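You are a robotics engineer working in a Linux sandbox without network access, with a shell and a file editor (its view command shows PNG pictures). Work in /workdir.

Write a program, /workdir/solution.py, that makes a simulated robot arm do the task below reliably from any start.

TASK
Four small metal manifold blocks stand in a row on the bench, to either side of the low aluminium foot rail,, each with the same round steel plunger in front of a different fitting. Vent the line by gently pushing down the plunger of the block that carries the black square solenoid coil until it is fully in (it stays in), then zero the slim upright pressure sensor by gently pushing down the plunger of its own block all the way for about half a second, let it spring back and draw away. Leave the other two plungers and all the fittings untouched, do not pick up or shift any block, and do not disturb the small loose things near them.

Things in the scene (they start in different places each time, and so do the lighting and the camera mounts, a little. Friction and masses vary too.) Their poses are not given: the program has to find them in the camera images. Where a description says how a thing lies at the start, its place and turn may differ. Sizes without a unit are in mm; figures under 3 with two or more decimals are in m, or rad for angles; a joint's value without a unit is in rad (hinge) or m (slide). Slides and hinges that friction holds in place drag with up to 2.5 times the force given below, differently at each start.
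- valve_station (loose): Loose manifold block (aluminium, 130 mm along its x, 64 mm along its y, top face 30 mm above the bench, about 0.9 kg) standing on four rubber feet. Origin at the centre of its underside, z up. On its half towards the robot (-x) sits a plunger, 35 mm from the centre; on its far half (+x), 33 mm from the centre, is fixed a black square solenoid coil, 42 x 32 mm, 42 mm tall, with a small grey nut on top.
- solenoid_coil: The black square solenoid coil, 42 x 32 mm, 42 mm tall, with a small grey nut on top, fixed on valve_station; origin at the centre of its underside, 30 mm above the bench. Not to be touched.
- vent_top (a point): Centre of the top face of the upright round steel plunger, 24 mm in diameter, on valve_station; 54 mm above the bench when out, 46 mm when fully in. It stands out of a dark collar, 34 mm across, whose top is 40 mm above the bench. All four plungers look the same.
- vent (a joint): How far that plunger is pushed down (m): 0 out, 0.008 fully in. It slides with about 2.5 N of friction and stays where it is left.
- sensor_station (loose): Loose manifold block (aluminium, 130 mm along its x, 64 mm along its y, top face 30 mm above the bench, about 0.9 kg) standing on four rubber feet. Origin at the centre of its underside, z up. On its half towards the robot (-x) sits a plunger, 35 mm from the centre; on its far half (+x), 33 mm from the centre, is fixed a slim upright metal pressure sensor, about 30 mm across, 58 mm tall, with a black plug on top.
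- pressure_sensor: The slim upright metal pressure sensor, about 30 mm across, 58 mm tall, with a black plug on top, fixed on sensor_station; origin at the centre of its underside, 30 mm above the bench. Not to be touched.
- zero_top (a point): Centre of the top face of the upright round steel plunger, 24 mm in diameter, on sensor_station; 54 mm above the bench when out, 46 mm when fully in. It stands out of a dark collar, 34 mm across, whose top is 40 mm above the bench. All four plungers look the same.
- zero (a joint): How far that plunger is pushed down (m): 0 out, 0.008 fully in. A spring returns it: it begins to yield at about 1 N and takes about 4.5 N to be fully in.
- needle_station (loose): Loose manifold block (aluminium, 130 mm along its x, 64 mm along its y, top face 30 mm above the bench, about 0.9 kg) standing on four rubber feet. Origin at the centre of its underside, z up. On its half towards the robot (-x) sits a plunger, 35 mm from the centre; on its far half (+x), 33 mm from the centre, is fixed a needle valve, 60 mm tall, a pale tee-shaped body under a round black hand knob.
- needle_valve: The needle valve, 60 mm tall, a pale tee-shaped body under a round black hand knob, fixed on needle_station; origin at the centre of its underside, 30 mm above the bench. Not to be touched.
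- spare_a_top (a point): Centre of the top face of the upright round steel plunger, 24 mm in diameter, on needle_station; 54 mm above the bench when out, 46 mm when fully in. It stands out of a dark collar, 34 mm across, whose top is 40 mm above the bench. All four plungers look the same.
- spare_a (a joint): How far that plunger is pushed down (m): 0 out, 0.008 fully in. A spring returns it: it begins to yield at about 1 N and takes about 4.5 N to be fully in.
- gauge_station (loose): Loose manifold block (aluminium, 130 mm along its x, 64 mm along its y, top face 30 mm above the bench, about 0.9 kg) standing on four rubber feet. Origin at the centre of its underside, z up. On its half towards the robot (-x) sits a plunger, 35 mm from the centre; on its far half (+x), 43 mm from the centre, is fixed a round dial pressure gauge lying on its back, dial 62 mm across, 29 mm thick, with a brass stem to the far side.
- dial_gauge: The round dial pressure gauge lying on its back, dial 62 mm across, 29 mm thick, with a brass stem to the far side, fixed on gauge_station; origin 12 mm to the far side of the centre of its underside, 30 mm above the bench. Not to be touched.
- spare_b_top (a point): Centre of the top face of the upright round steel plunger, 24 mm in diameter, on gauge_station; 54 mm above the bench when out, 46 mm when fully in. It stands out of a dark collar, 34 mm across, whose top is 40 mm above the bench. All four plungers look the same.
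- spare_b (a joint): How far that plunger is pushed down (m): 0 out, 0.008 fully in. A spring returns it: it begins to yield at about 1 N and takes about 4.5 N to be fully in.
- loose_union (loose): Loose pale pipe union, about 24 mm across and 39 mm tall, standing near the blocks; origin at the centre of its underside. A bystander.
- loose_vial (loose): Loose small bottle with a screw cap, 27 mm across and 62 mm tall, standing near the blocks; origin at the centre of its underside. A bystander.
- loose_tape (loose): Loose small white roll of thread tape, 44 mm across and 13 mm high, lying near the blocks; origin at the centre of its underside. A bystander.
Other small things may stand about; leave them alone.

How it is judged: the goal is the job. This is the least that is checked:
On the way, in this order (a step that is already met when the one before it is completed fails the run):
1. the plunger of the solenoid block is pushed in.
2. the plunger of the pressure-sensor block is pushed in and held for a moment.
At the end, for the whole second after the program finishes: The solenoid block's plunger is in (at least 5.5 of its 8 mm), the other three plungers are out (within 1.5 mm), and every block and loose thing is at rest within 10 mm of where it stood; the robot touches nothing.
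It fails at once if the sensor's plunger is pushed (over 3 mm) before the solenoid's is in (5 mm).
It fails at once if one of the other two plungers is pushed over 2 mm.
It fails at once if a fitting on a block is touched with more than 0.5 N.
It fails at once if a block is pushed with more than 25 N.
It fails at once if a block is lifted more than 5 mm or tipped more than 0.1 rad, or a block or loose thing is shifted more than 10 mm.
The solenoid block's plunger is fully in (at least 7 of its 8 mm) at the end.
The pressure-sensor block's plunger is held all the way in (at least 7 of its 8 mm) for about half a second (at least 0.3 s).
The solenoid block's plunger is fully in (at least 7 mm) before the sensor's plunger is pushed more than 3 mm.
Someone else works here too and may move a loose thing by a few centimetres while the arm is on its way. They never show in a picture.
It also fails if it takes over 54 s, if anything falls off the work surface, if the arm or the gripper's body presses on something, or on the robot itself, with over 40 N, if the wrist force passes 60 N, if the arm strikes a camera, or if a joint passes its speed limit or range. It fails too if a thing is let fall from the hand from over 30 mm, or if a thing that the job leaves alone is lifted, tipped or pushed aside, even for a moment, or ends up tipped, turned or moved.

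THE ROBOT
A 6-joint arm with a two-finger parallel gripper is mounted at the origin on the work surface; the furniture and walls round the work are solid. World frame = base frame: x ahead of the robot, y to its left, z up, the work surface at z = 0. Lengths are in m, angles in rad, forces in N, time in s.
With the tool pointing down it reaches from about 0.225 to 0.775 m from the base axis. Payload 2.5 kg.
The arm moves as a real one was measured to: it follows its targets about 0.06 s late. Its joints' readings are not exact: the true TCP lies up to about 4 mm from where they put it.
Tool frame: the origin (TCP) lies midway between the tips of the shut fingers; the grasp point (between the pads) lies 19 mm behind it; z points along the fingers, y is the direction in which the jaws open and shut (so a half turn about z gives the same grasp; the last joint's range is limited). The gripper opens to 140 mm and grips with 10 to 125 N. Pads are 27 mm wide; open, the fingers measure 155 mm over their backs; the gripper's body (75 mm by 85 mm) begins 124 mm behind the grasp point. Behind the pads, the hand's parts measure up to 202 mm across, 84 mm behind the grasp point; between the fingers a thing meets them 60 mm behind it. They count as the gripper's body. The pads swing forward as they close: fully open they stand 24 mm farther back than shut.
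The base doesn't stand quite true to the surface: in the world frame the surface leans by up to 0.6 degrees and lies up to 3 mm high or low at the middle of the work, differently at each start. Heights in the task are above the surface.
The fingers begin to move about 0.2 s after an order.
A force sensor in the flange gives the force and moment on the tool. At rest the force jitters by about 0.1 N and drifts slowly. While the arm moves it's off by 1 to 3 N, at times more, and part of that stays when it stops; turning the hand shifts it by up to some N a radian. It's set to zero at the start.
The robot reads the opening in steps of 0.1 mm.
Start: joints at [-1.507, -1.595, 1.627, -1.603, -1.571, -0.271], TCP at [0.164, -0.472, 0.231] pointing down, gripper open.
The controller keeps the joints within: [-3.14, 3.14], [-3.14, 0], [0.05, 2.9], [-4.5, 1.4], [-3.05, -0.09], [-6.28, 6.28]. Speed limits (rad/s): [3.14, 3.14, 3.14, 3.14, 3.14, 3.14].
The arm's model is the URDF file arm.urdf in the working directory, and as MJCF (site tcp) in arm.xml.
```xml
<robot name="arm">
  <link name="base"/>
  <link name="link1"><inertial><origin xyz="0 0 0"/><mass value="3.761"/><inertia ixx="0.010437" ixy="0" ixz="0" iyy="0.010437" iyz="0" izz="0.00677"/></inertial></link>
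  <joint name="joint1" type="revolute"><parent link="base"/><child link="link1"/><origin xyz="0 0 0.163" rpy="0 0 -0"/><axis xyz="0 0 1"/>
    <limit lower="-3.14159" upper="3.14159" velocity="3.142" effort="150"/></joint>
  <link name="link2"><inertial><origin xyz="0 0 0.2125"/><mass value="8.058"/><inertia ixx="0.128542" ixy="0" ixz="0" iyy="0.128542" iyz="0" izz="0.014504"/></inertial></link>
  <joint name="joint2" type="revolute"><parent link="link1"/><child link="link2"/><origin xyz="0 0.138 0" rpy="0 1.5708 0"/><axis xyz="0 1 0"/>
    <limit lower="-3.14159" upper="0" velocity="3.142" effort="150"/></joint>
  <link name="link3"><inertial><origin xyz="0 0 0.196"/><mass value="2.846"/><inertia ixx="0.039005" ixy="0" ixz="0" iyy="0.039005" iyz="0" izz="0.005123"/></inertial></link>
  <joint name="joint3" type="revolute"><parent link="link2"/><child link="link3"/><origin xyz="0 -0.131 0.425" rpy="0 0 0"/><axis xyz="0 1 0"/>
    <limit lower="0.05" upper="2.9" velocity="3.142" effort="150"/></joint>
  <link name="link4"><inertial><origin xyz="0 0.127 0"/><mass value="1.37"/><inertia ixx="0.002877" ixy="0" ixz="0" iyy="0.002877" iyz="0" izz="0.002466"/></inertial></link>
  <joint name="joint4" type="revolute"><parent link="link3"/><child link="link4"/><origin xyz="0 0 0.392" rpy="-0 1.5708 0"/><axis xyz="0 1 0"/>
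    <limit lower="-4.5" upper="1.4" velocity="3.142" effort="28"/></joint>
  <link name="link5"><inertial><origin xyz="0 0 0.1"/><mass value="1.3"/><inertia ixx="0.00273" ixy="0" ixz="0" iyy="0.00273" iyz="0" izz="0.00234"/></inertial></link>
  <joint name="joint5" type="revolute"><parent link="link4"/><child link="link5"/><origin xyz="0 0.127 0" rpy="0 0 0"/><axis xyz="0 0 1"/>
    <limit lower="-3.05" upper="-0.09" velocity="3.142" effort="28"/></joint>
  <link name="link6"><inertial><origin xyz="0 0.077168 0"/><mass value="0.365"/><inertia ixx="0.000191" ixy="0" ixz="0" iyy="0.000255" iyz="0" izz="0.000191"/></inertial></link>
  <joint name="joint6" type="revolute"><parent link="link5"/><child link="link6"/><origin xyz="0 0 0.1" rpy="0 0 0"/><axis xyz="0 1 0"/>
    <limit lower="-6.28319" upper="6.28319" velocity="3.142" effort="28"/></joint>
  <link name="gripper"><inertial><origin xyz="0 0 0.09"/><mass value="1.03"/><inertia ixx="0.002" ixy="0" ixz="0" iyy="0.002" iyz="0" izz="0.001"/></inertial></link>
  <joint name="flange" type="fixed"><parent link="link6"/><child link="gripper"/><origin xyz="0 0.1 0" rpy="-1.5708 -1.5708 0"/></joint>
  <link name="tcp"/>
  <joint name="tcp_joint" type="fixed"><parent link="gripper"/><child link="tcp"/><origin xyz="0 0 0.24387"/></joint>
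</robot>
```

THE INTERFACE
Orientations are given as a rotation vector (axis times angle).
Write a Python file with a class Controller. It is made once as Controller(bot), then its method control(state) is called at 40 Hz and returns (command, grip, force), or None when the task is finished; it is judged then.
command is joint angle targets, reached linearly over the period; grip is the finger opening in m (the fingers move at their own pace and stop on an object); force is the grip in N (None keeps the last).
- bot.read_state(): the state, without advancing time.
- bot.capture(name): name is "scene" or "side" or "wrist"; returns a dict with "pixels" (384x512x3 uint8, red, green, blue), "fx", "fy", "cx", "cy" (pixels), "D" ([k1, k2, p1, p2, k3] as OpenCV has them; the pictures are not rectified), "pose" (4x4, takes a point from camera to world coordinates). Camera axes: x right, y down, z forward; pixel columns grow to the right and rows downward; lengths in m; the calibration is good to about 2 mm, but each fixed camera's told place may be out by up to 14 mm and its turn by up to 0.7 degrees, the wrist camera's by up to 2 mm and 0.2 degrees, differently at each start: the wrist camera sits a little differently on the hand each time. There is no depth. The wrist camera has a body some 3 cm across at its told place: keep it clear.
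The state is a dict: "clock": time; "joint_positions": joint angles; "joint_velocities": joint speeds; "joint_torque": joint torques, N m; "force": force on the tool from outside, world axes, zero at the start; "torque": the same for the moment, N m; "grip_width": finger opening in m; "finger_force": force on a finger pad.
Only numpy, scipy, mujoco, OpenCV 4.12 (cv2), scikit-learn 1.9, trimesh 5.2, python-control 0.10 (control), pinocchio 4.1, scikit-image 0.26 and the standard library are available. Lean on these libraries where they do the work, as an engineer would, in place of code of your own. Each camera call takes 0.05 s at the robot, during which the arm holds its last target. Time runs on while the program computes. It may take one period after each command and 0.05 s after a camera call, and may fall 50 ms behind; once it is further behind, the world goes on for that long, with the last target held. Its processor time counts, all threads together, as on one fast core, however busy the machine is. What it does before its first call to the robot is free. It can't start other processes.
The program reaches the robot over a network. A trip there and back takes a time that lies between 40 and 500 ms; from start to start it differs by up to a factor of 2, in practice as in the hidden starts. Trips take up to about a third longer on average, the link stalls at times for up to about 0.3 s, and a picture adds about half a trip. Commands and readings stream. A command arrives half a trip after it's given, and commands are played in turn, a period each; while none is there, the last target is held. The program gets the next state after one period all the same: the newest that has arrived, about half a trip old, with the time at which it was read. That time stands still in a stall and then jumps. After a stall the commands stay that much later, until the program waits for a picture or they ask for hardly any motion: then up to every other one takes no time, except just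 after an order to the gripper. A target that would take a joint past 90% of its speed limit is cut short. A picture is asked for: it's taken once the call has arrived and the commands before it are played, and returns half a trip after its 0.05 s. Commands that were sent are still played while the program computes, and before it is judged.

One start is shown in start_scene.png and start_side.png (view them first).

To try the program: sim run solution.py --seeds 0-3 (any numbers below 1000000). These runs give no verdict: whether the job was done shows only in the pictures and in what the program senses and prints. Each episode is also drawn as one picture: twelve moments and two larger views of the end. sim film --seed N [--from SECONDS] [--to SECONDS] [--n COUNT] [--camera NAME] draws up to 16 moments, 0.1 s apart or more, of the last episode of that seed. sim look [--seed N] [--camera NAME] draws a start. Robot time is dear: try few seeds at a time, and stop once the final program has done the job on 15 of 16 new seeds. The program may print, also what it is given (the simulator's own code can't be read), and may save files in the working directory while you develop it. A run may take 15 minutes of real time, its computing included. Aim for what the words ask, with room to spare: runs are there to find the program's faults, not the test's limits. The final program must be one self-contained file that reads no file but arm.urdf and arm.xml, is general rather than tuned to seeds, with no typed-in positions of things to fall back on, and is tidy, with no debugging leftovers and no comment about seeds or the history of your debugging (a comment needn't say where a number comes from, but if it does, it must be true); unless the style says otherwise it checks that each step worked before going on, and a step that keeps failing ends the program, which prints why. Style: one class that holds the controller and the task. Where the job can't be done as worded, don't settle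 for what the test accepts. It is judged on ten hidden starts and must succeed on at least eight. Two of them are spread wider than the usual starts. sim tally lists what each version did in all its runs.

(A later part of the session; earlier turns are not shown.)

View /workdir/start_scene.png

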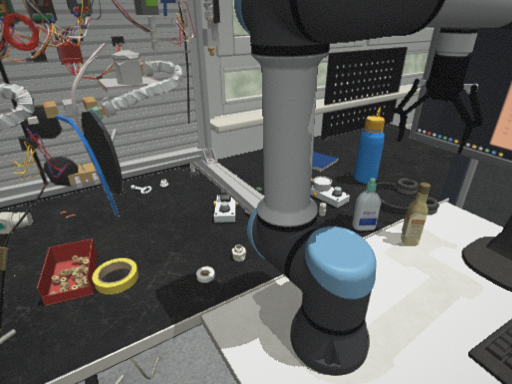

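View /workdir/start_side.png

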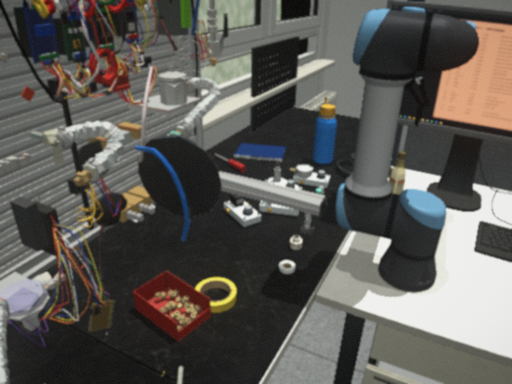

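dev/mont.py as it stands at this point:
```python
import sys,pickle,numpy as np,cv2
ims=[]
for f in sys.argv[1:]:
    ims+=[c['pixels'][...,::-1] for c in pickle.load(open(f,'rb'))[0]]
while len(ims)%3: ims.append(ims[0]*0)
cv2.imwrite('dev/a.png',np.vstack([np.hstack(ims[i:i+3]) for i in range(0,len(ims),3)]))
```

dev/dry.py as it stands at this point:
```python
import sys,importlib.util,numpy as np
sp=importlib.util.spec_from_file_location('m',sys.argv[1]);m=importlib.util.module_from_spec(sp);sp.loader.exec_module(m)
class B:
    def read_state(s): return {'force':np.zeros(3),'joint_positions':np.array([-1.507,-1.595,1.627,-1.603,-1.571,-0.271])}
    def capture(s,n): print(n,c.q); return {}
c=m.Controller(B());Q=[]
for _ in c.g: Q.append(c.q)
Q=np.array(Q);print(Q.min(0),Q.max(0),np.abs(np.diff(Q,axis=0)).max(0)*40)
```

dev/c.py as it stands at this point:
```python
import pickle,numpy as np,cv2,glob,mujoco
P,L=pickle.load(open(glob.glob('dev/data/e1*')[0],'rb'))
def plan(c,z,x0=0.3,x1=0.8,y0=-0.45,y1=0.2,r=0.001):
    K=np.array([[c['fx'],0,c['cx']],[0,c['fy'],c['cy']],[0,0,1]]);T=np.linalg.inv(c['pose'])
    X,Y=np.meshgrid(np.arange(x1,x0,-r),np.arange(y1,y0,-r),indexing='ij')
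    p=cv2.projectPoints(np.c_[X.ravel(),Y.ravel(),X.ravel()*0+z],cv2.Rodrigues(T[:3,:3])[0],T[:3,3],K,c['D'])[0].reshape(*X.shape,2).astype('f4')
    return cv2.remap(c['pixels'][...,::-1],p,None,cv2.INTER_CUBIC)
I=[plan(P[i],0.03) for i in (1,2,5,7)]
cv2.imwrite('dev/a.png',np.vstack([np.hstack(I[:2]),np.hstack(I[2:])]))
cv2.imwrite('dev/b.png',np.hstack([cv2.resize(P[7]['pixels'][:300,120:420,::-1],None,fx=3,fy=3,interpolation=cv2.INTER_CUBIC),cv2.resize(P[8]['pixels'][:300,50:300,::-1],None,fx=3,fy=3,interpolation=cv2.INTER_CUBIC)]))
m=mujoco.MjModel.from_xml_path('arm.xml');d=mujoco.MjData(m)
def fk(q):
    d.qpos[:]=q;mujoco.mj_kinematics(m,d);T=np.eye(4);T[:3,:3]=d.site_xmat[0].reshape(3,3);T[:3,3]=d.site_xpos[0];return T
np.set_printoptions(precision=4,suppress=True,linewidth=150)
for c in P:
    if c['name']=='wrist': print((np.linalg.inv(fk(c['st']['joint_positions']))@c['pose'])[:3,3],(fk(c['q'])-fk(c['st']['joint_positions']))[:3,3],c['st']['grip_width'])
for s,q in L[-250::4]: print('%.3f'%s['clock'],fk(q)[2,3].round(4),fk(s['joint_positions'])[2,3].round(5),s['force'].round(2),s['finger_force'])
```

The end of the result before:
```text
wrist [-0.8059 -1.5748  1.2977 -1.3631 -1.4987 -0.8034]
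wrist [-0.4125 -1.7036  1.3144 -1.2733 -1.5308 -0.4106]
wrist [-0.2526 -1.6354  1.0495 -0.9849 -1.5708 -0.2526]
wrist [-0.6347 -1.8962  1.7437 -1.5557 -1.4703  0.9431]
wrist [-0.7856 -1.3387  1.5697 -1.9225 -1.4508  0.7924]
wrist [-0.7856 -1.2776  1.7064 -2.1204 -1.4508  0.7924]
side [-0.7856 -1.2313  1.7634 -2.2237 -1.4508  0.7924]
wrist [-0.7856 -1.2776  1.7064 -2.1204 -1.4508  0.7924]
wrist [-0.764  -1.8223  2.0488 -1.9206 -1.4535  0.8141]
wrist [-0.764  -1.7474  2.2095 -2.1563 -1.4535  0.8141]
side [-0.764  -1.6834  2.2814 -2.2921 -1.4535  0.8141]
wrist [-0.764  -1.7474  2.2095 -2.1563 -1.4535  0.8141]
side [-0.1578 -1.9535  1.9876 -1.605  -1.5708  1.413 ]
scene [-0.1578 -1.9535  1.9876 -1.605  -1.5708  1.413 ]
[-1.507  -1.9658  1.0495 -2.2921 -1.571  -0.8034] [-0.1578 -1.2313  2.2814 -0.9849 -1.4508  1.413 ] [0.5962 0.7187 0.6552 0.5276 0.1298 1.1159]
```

```bash
cd /workdir; sim run dev/p2.py --seeds 1; python dev/mont.py dev/data/e2*; cat > dev/f.py <<'E'
import pickle,numpy as np,sys,mujoco,matplotlib; matplotlib.use('Agg'); import matplotlib.pyplot as pl
P,L=pickle.load(open(sys.argv[1],'rb'))
m=mujoco.MjModel.from_xml_path('arm.xml');d=mujoco.MjData(m)
def fk(q):
    d.qpos[:]=q;mujoco.mj_kinematics(m,d);return d.site_xpos[0].copy()
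t=np.array([s['clock'] for s,q in L]);z=np.array([fk(s['joint_positions'])[2] for s,q in L]);zc=np.array([fk(q)[2] for s,q in L]);F=np.array([s['force'] for s,q in L])
f,a=pl.subplots(3,1,figsize=(16,13));a[0].plot(t,F);a[0].grid();a[1].plot(t,z,t,zc);a[1].set_ylim(.04,.07);a[1].grid();k=z<.066;a[2].plot(z[k],F[k,2],'.-');a[2].grid();pl.tight_layout();pl.savefig('dev/b.png')
E
python dev/f.py dev/data/e2*
```

View /workdir/dev/a.png

View /workdir/dev/b.png

```text
seed 1: ran (39.67 s)
  peaks (forces smoothed over 0.04 s; joint_speed as a share of its limit): {'wrist_N': 15.84, 'joint_speed': 0.35}
seed 1 drawn, picture: /workdir/pics/film_4_1.png
1 run
```

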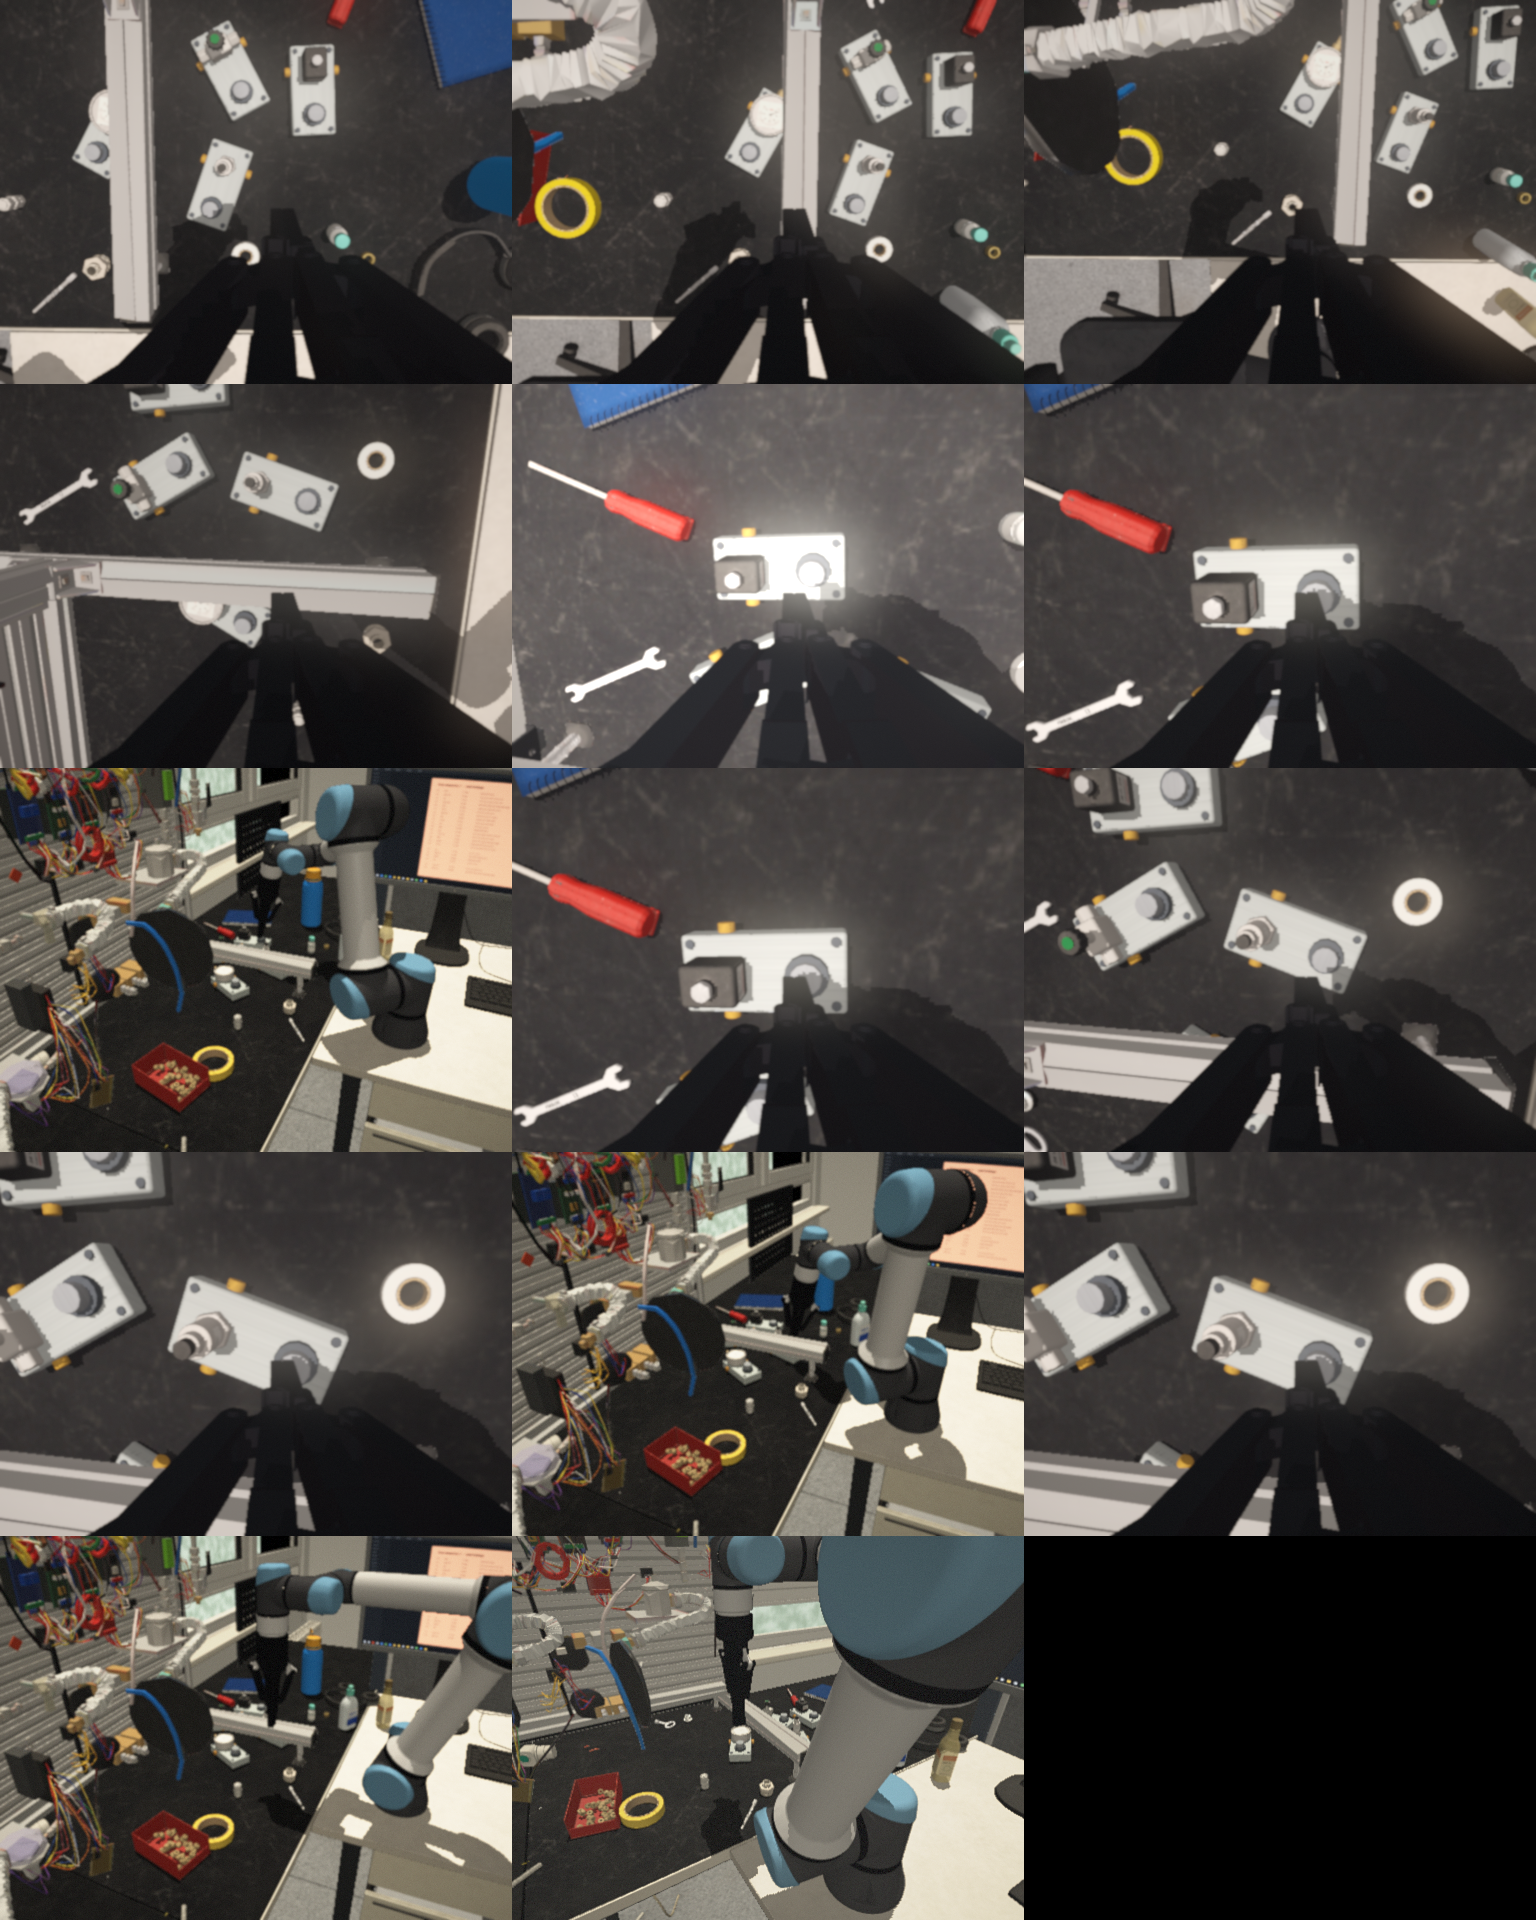

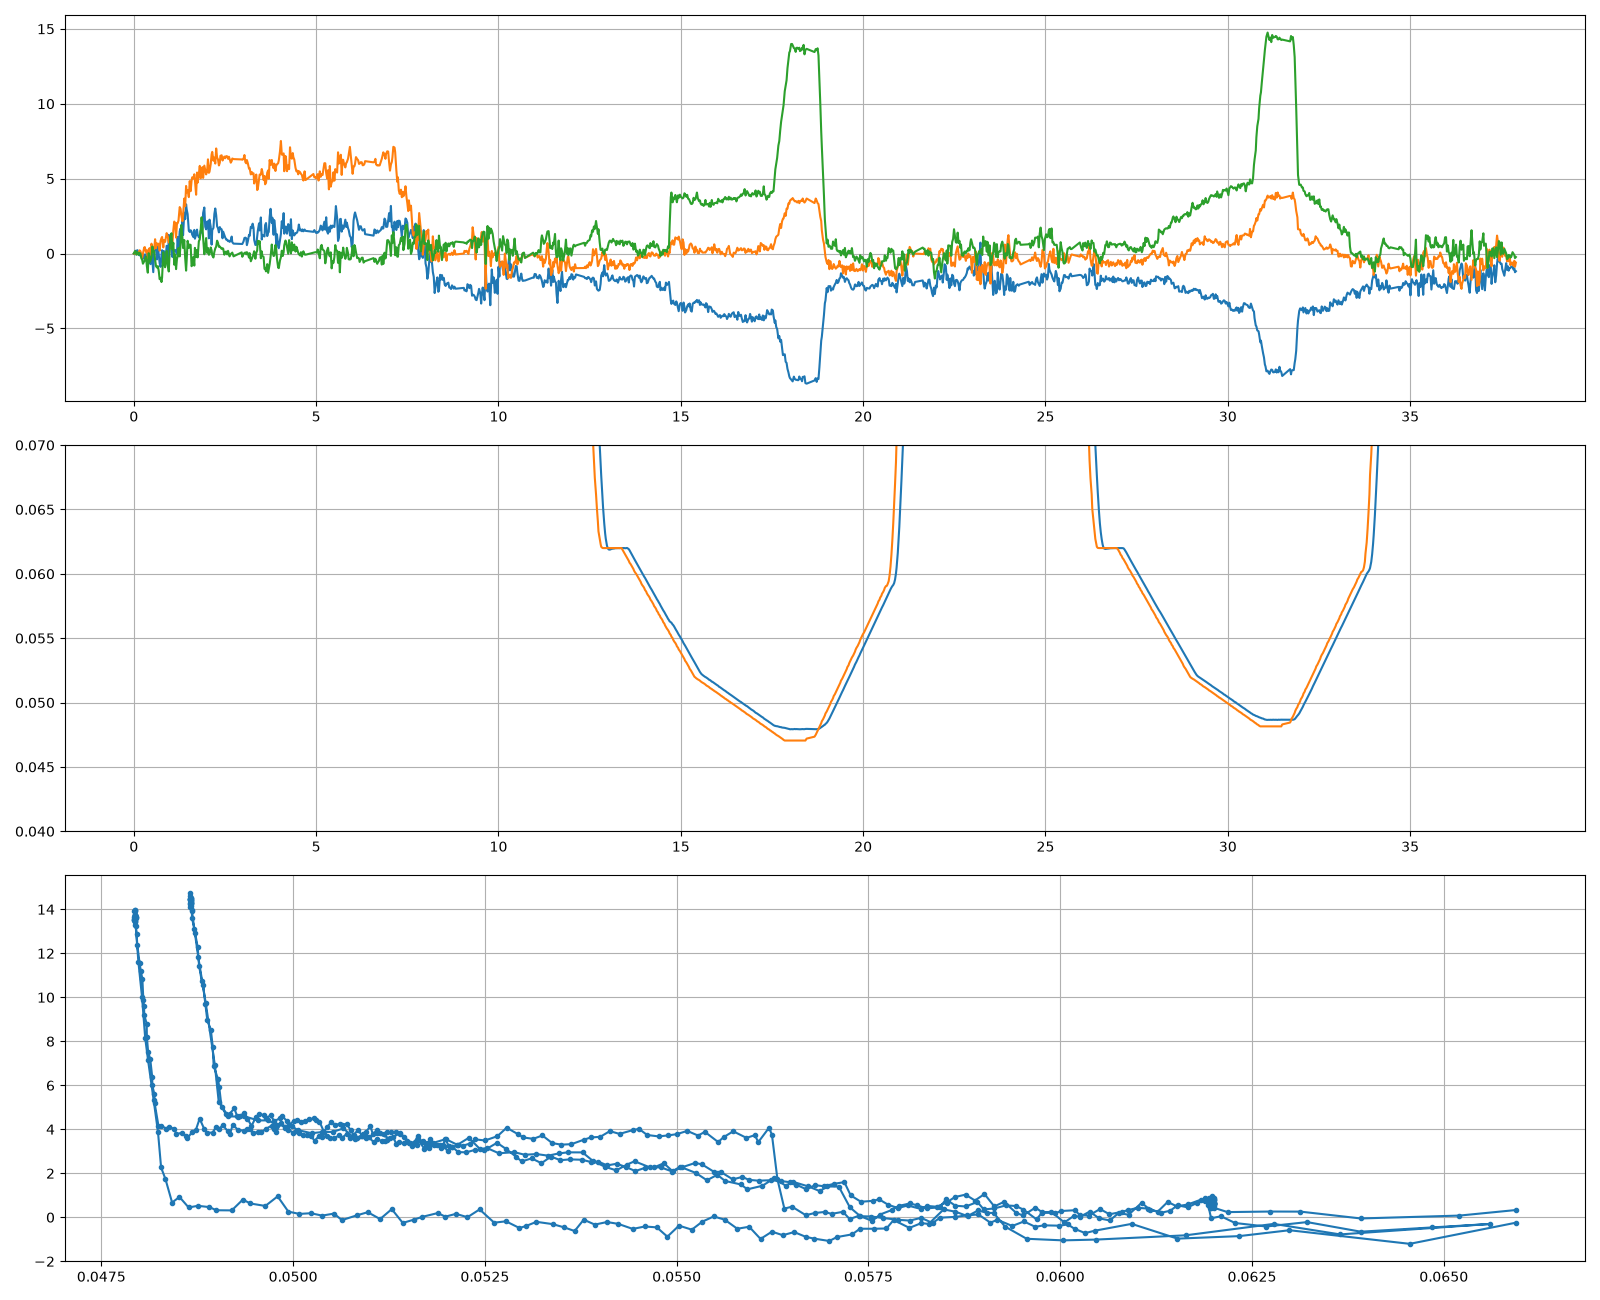

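```bash
cd /workdir; cat > dev/c.py <<'E'
import pickle,numpy as np,cv2,glob
P,L=pickle.load(open(glob.glob('dev/data/e2*')[0],'rb'))
def plan(c,z,x0=0.4,x1=0.7,y0=-0.1,y1=0.35,r=0.001):
    K=np.array([[c['fx'],0,c['cx']],[0,c['fy'],c['cy']],[0,0,1]]);T=np.linalg.inv(c['pose'])
    X,Y=np.meshgrid(np.arange(x1,x0,-r),np.arange(y1,y0,-r),indexing='ij')
    p=cv2.projectPoints(np.c_[X.ravel(),Y.ravel(),X.ravel()*0+z],cv2.Rodrigues(T[:3,:3])[0],T[:3,3],K,c['D'])[0].reshape(*X.shape,2).astype('f4')
    return cv2.remap(c['pixels'][...,::-1],p,None,cv2.INTER_CUBIC)
cv2.imwrite('dev/b.png',np.vstack([np.hstack([plan(P[1],z),plan(P[2],z),plan(P[13],z)]) for z in (0.38,0.41,0.44)]))
E
python dev/c.py; for s in $(seq 16 45); do sim look --seed $s --camera side; done | tail -1;  python -c "
import cv2,numpy as np
I=[cv2.resize(cv2.imread('pics/look_%d.png'%i)[135:275,170:370],None,fx=1.7,fy=1.7,interpolation=cv2.INTER_CUBIC) for i in range(17,47)]
for i,m in enumerate(I): cv2.putText(m,str(16+i),(5,20),0,.6,(0,255,255))
cv2.imwrite('dev/a.png',np.vstack([np.hstack(I[i:i+5]) for i in range(0,30,5)]))"
```

View /workdir/dev/a.png

View /workdir/dev/b.png

```text
picture: /workdir/pics/look_46.png
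```

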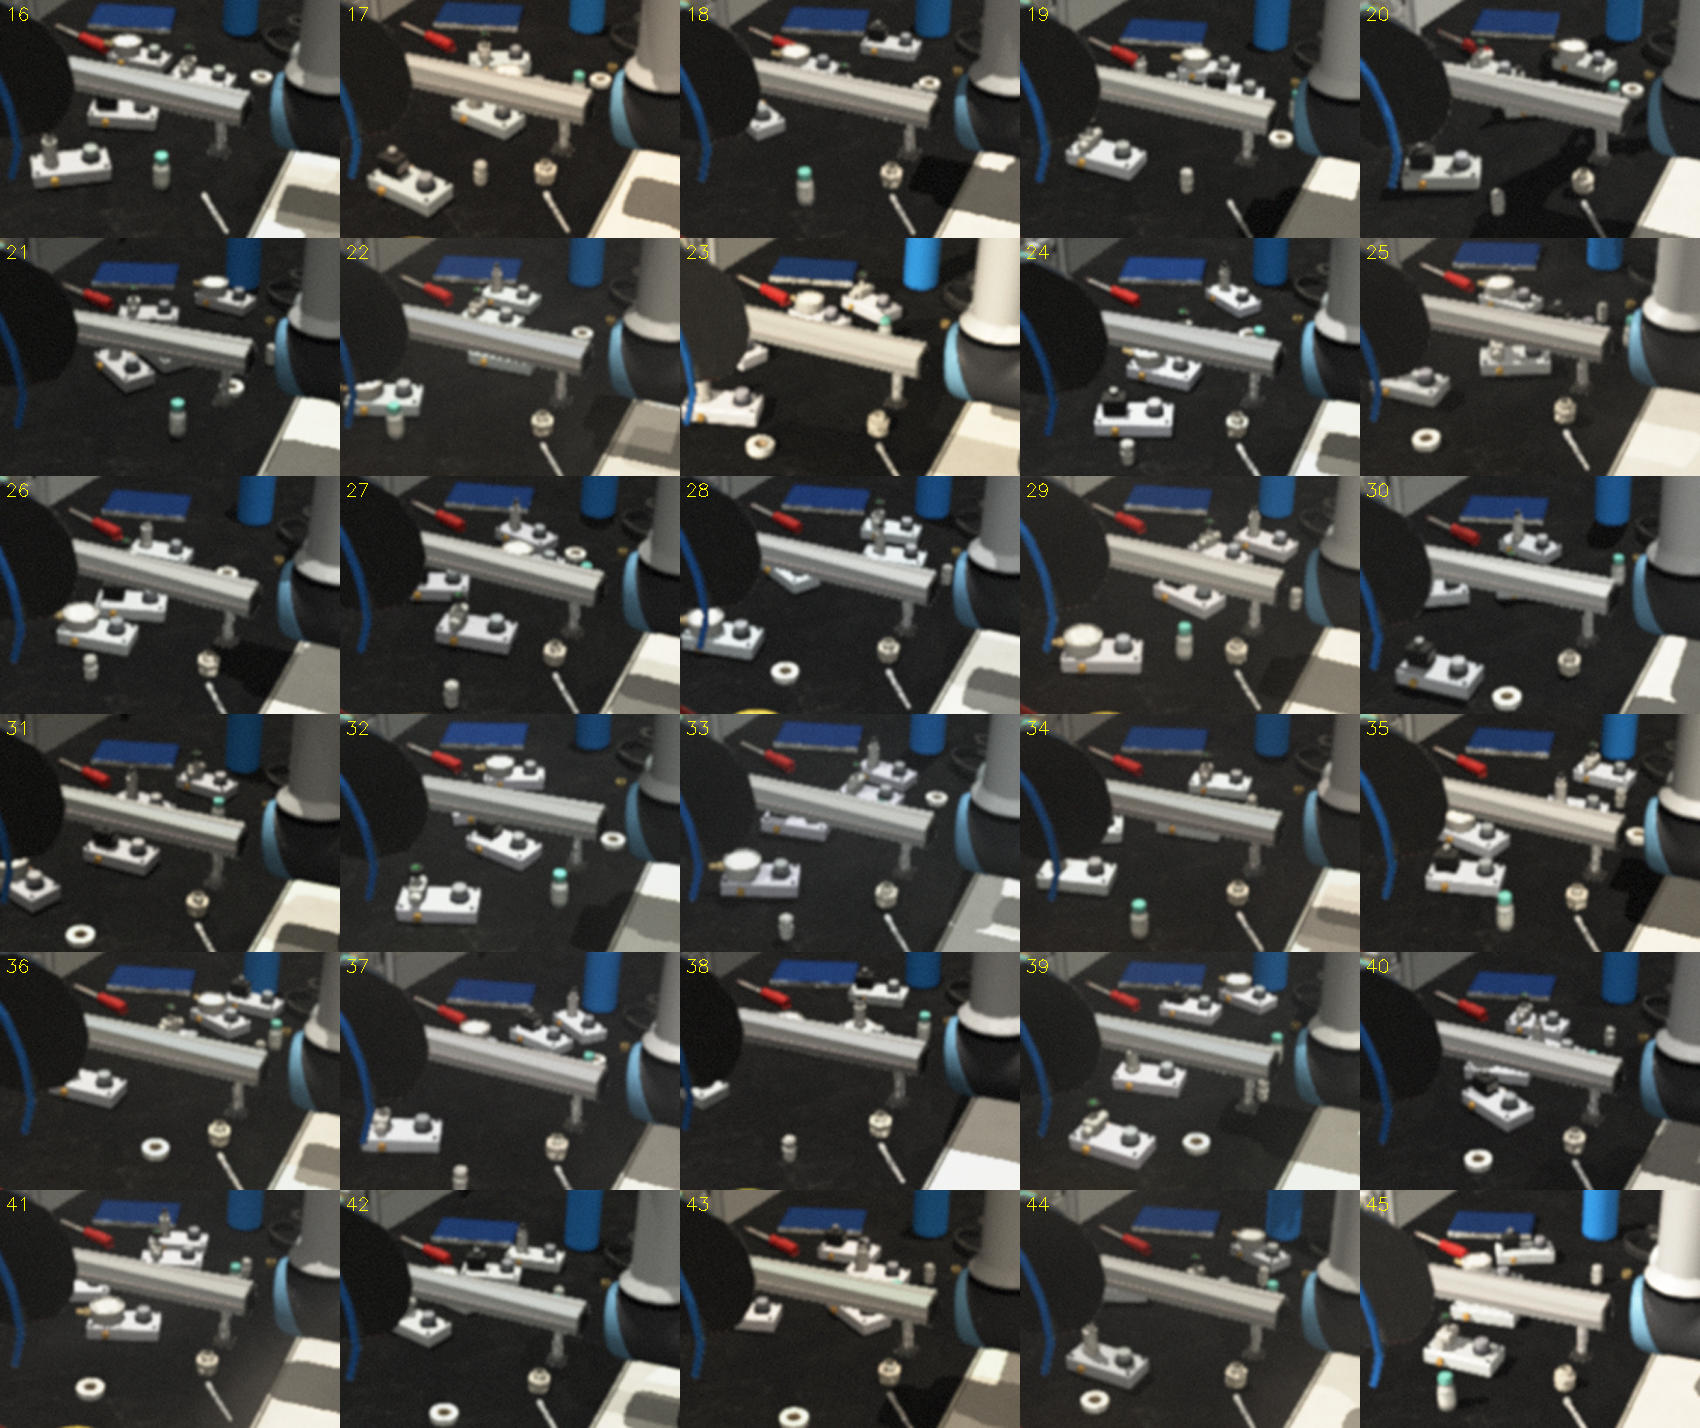

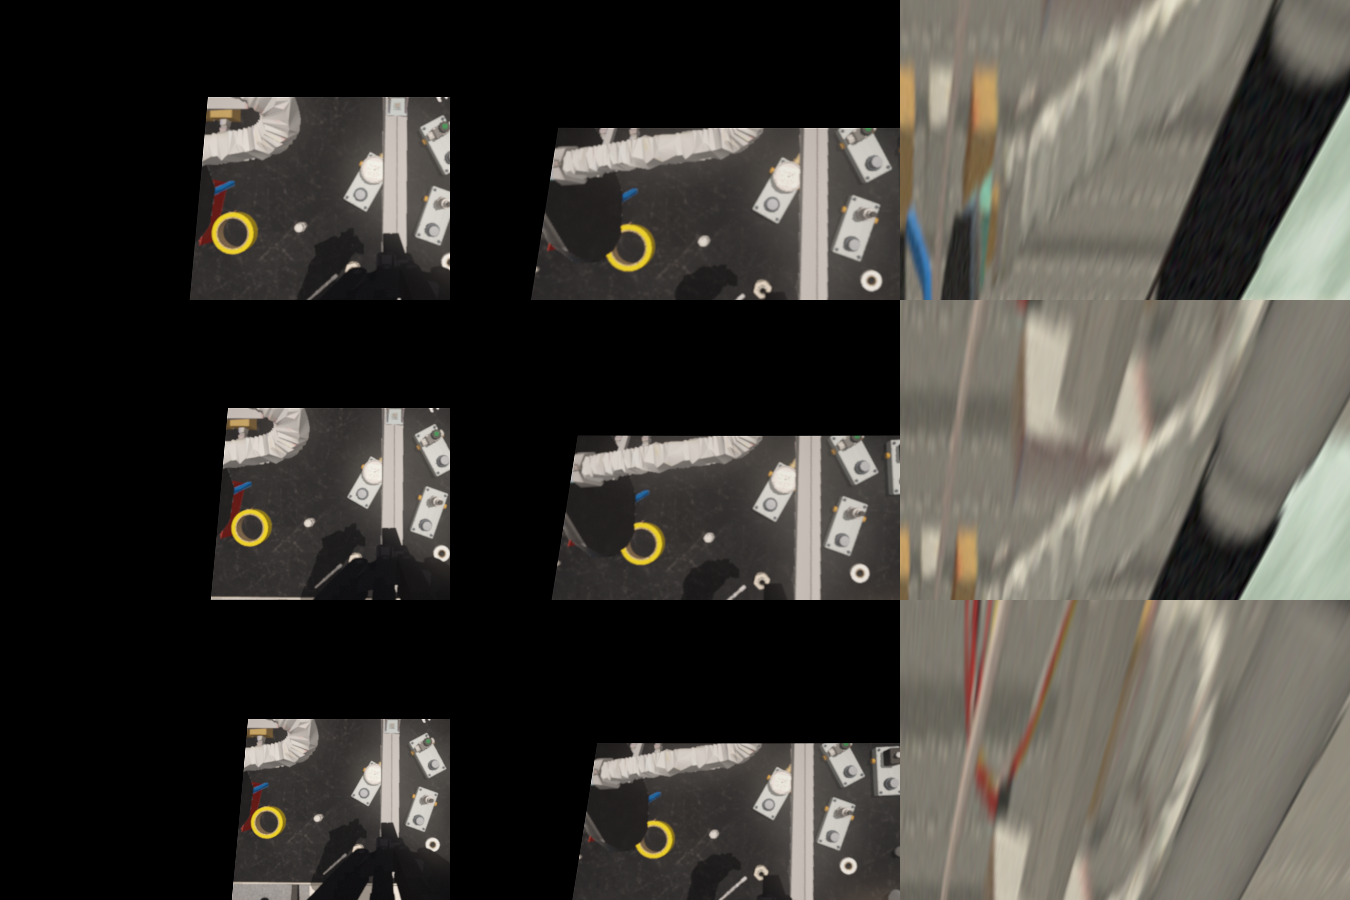

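```bash
cd /workdir; (cat dev/base.py; cat <<'E'
    def task(s):
        for y,T in [(-0.36,2),(-0.18,1),(0.04,1.1)]:
            yield from s.move([0.45,y,0.28],s.down(0,0.22),T); yield from s.wait(.15); s.snap()
TAG='s'
E
) > dev/p3.py; python dev/dry.py dev/p3.py; for s in 6 11 20 23 28 43; do sim run dev/p3.py --seeds $s | head -2; mv dev/data/s_* dev/data/sv$s.pkl; done; python dev/mont.py dev/data/sv*
```

View /workdir/dev/a.png

```text
wrist [-1.0258 -1.5444  1.503  -1.6448 -1.3831 -1.0149]
wrist [-0.7756 -1.7995  1.7411 -1.6707 -1.4174 -0.7634]
wrist [-0.257  -1.897   1.8233 -1.7101 -1.5153 -0.2511]
[-1.507  -1.9028  1.503  -1.7101 -1.571  -1.0149] [-0.257  -1.5444  1.8255 -1.603  -1.3831 -0.2511] [0.9142 0.4915 0.4643 0.0783 0.1784 0.9024]
seed 6: ran (6.23 s)
  peaks (forces smoothed over 0.04 s; joint_speed as a share of its limit): {'wrist_N': 2.0, 'joint_speed': 0.29}
seed 11: ran (6.21 s)
  peaks (forces smoothed over 0.04 s; joint_speed as a share of its limit): {'wrist_N': 1.45, 'joint_speed': 0.29}
seed 20: ran (6.4 s)
  peaks (forces smoothed over 0.04 s; joint_speed as a share of its limit): {'wrist_N': 1.44, 'joint_speed': 0.29}
seed 23: ran (6.2 s)
  peaks (forces smoothed over 0.04 s; joint_speed as a share of its limit): {'wrist_N': 1.46, 'joint_speed': 0.29}
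seed 28: ran (6.2 s)
  peaks (forces smoothed over 0.04 s; joint_speed as a share of its limit): {'wrist_N': 1.43, 'joint_speed': 0.29}
seed 43: ran (6.31 s)
  peaks (forces smoothed over 0.04 s; joint_speed as a share of its limit): {'wrist_N': 4.16, 'joint_speed': 0.29}
```

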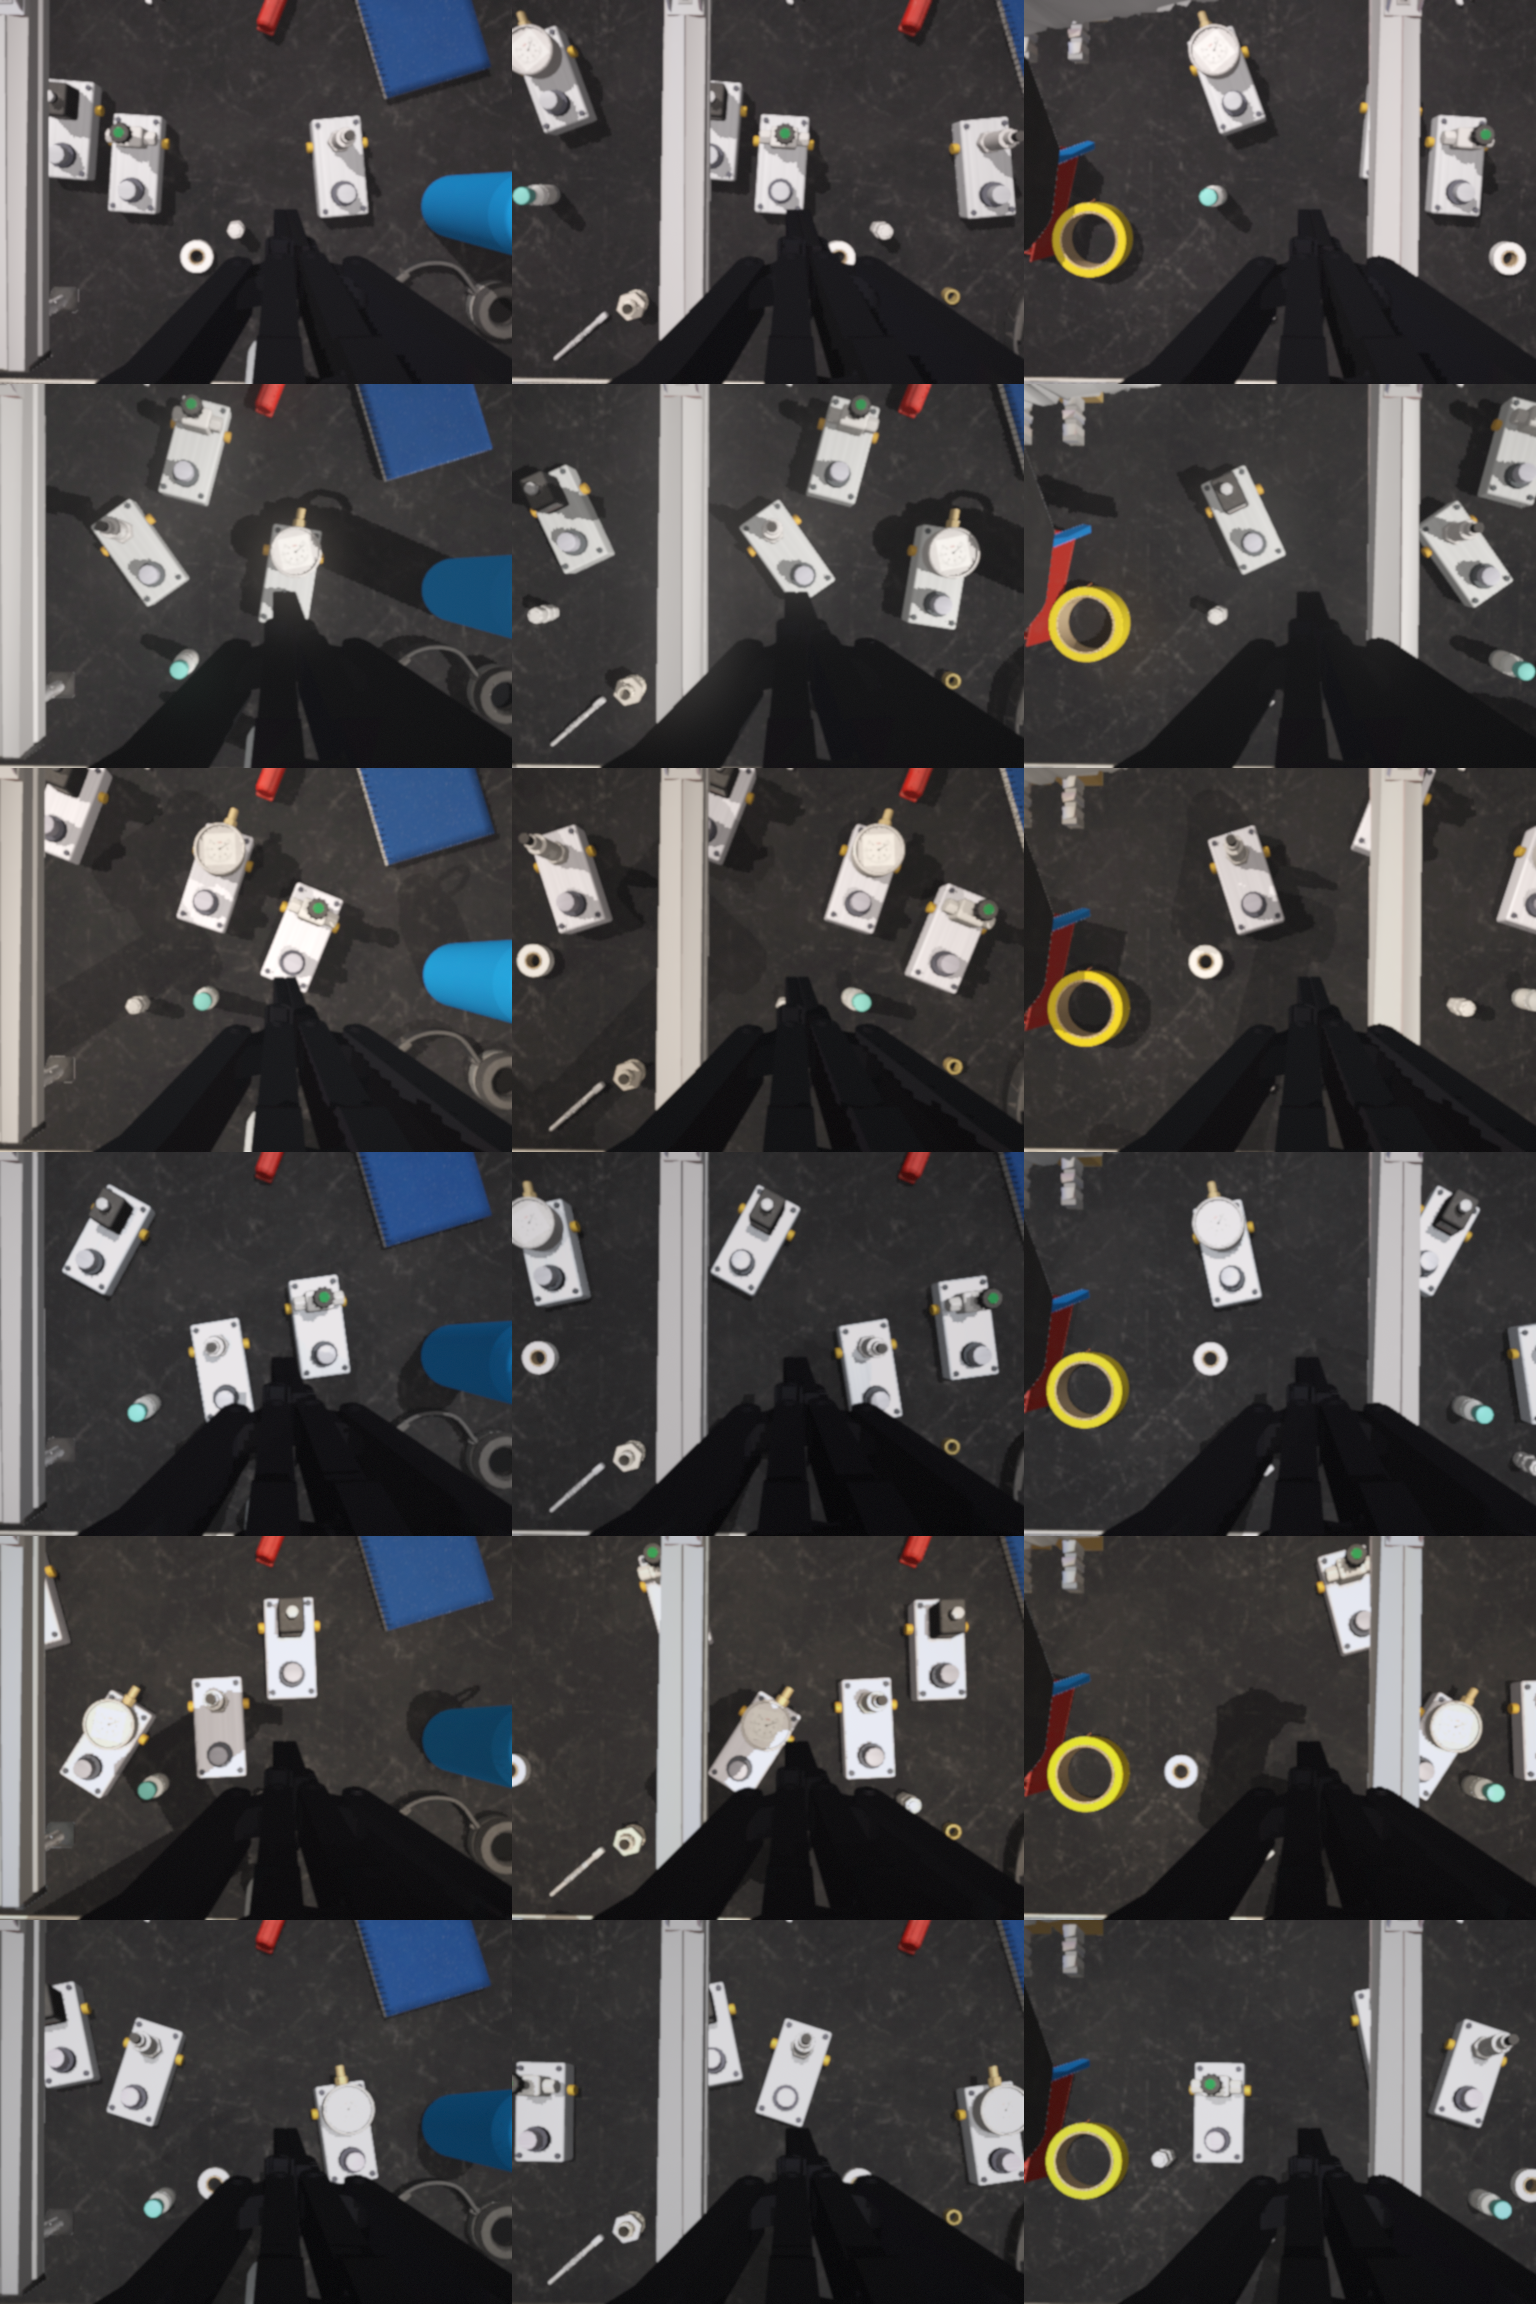

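```bash
cd /workdir; cat > dev/c.py <<'E'
import pickle,numpy as np,cv2,glob,matplotlib; matplotlib.use('Agg'); import matplotlib.pyplot as pl
# rail cross-section: draw image rays (intensity edges) in the y-z plane at x=0.5
def load(f): return pickle.load(open(f,'rb'))
views=[]
for f in ['dev/data/sv28.pkl','dev/data/sv20.pkl']: views+=load(f)[0]
views+=[load(glob.glob('dev/data/e1*')[0])[0][i] for i in (2,5)]
views+=[load(glob.glob('dev/data/e2*')[0])[0][i] for i in (1,3)]
fig,ax=pl.subplots(1,2,figsize=(16,9))
for a,x in zip(ax,(0.45,0.62)):
  for n,c in enumerate(views):
    K=np.array([[c['fx'],0,c['cx']],[0,c['fy'],c['cy']],[0,0,1]]);T=np.linalg.inv(c['pose'])
    y=np.arange(-0.14,0.0,0.0005);prof=0
    for dx in np.linspace(-.03,.03,15):
        p=cv2.projectPoints(np.c_[y*0+x+dx,y,y*0+0.11],cv2.Rodrigues(T[:3,:3])[0],T[:3,3],K,c['D'])[0].astype('f4')
        prof=prof+cv2.remap(c['pixels'][...,1].astype('f4'),p,None,cv2.INTER_CUBIC).ravel()/15
    g=np.abs(np.gradient(prof));o=c['pose'][:3,3]
    for i in range(1,len(y)-1):
        if g[i]>g[i-1] and g[i]>=g[i+1] and g[i]>4:
            z=np.array([0.03,0.16]);a.plot(o[1]+(y[i]-o[1])*(z-o[2])/(0.11-o[2]),z,'C%d'%n,lw=min(2.5,g[i]/10))
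  a.set_aspect('equal');a.grid();a.set_xlim(-.13,-.01)
pl.tight_layout();pl.savefig('dev/b.png')
P,L=load('dev/data/sv43.pkl');print([(round(s['clock'],2),s['force'].round(1)) for s,q in L[::5]])
E
python dev/c.py; sim film --seed 6 --from 6 --n 1 --camera side
```

View /workdir/dev/b.png

```text
[(0.0, array([0., 0., 0.])), (0.08, array([0.1, 0.1, 0. ])), (0.22, array([-0.5, -0.5, -0.3])), (0.34, array([-0.9,  0.5, -0.4])), (0.46, array([-1.5, -0.6, -0.5])), (0.58, array([-2.3, -0.9,  0.4])), (0.71, array([-2.2, -0.4, -0.6])), (0.83, array([-0.1,  1.8, -1.2])), (0.9, array([-0.9, -0.1, -0.3])), (1.08, array([-6.3, -1.5, -0.8])), (1.22, array([-0.6,  0.4, -0.2])), (1.34, array([-1.7, -0.9, -0.4])), (1.46, array([-2.8, -0.7, -1.3])), (1.58, array([-2.3, -0.3, -0.7])), (1.72, array([-1.4, -0.2, -0.5])), (1.84, array([-2.2, -0.3, -0.3])), (1.96, array([-2.2, -0.5, -0.5])), (2.08, array([-1.8,  0.3, -0.2])), (2.38, array([-2.2,  0.1, -0.4])), (2.52, array([-1.9, -1.3,  0.6])), (2.64, array([-2.3, -2.9, -0.6])), (2.76, array([-2.8, -2. , -0.2])), (2.88, array([-2.4, -0.2, -0.8])), (3.02, array([-1.6,  0.9, -0.2])), (3.14, array([-3.2,  0.8, -0.3])), (3.26, array([-2. ,  0.6, -0.2])), (3.38, array([-1.7, -0.2, -0.3])), (3.68, array([-1.6, -0.5, -0.4])), (3.81, array([-1.9, -1.3, -0.9])), (3.93, array([-2.5, -1.9,  0.8])), (4.06, array([-2.5, -1.2, -0. ])), (4.18, array([-1.9, -0.5,  0.1])), (4.32, array([-2.1, -0.9, -1.5])), (4.44, array([-3.3,  1.9, -1.3])), (4.57, array([-1.7,  2.2,  0.4])), (4.68, array([-1.8,  1.4,  0.2]))]
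picture: /workdir/pics/part_0_6.png
```

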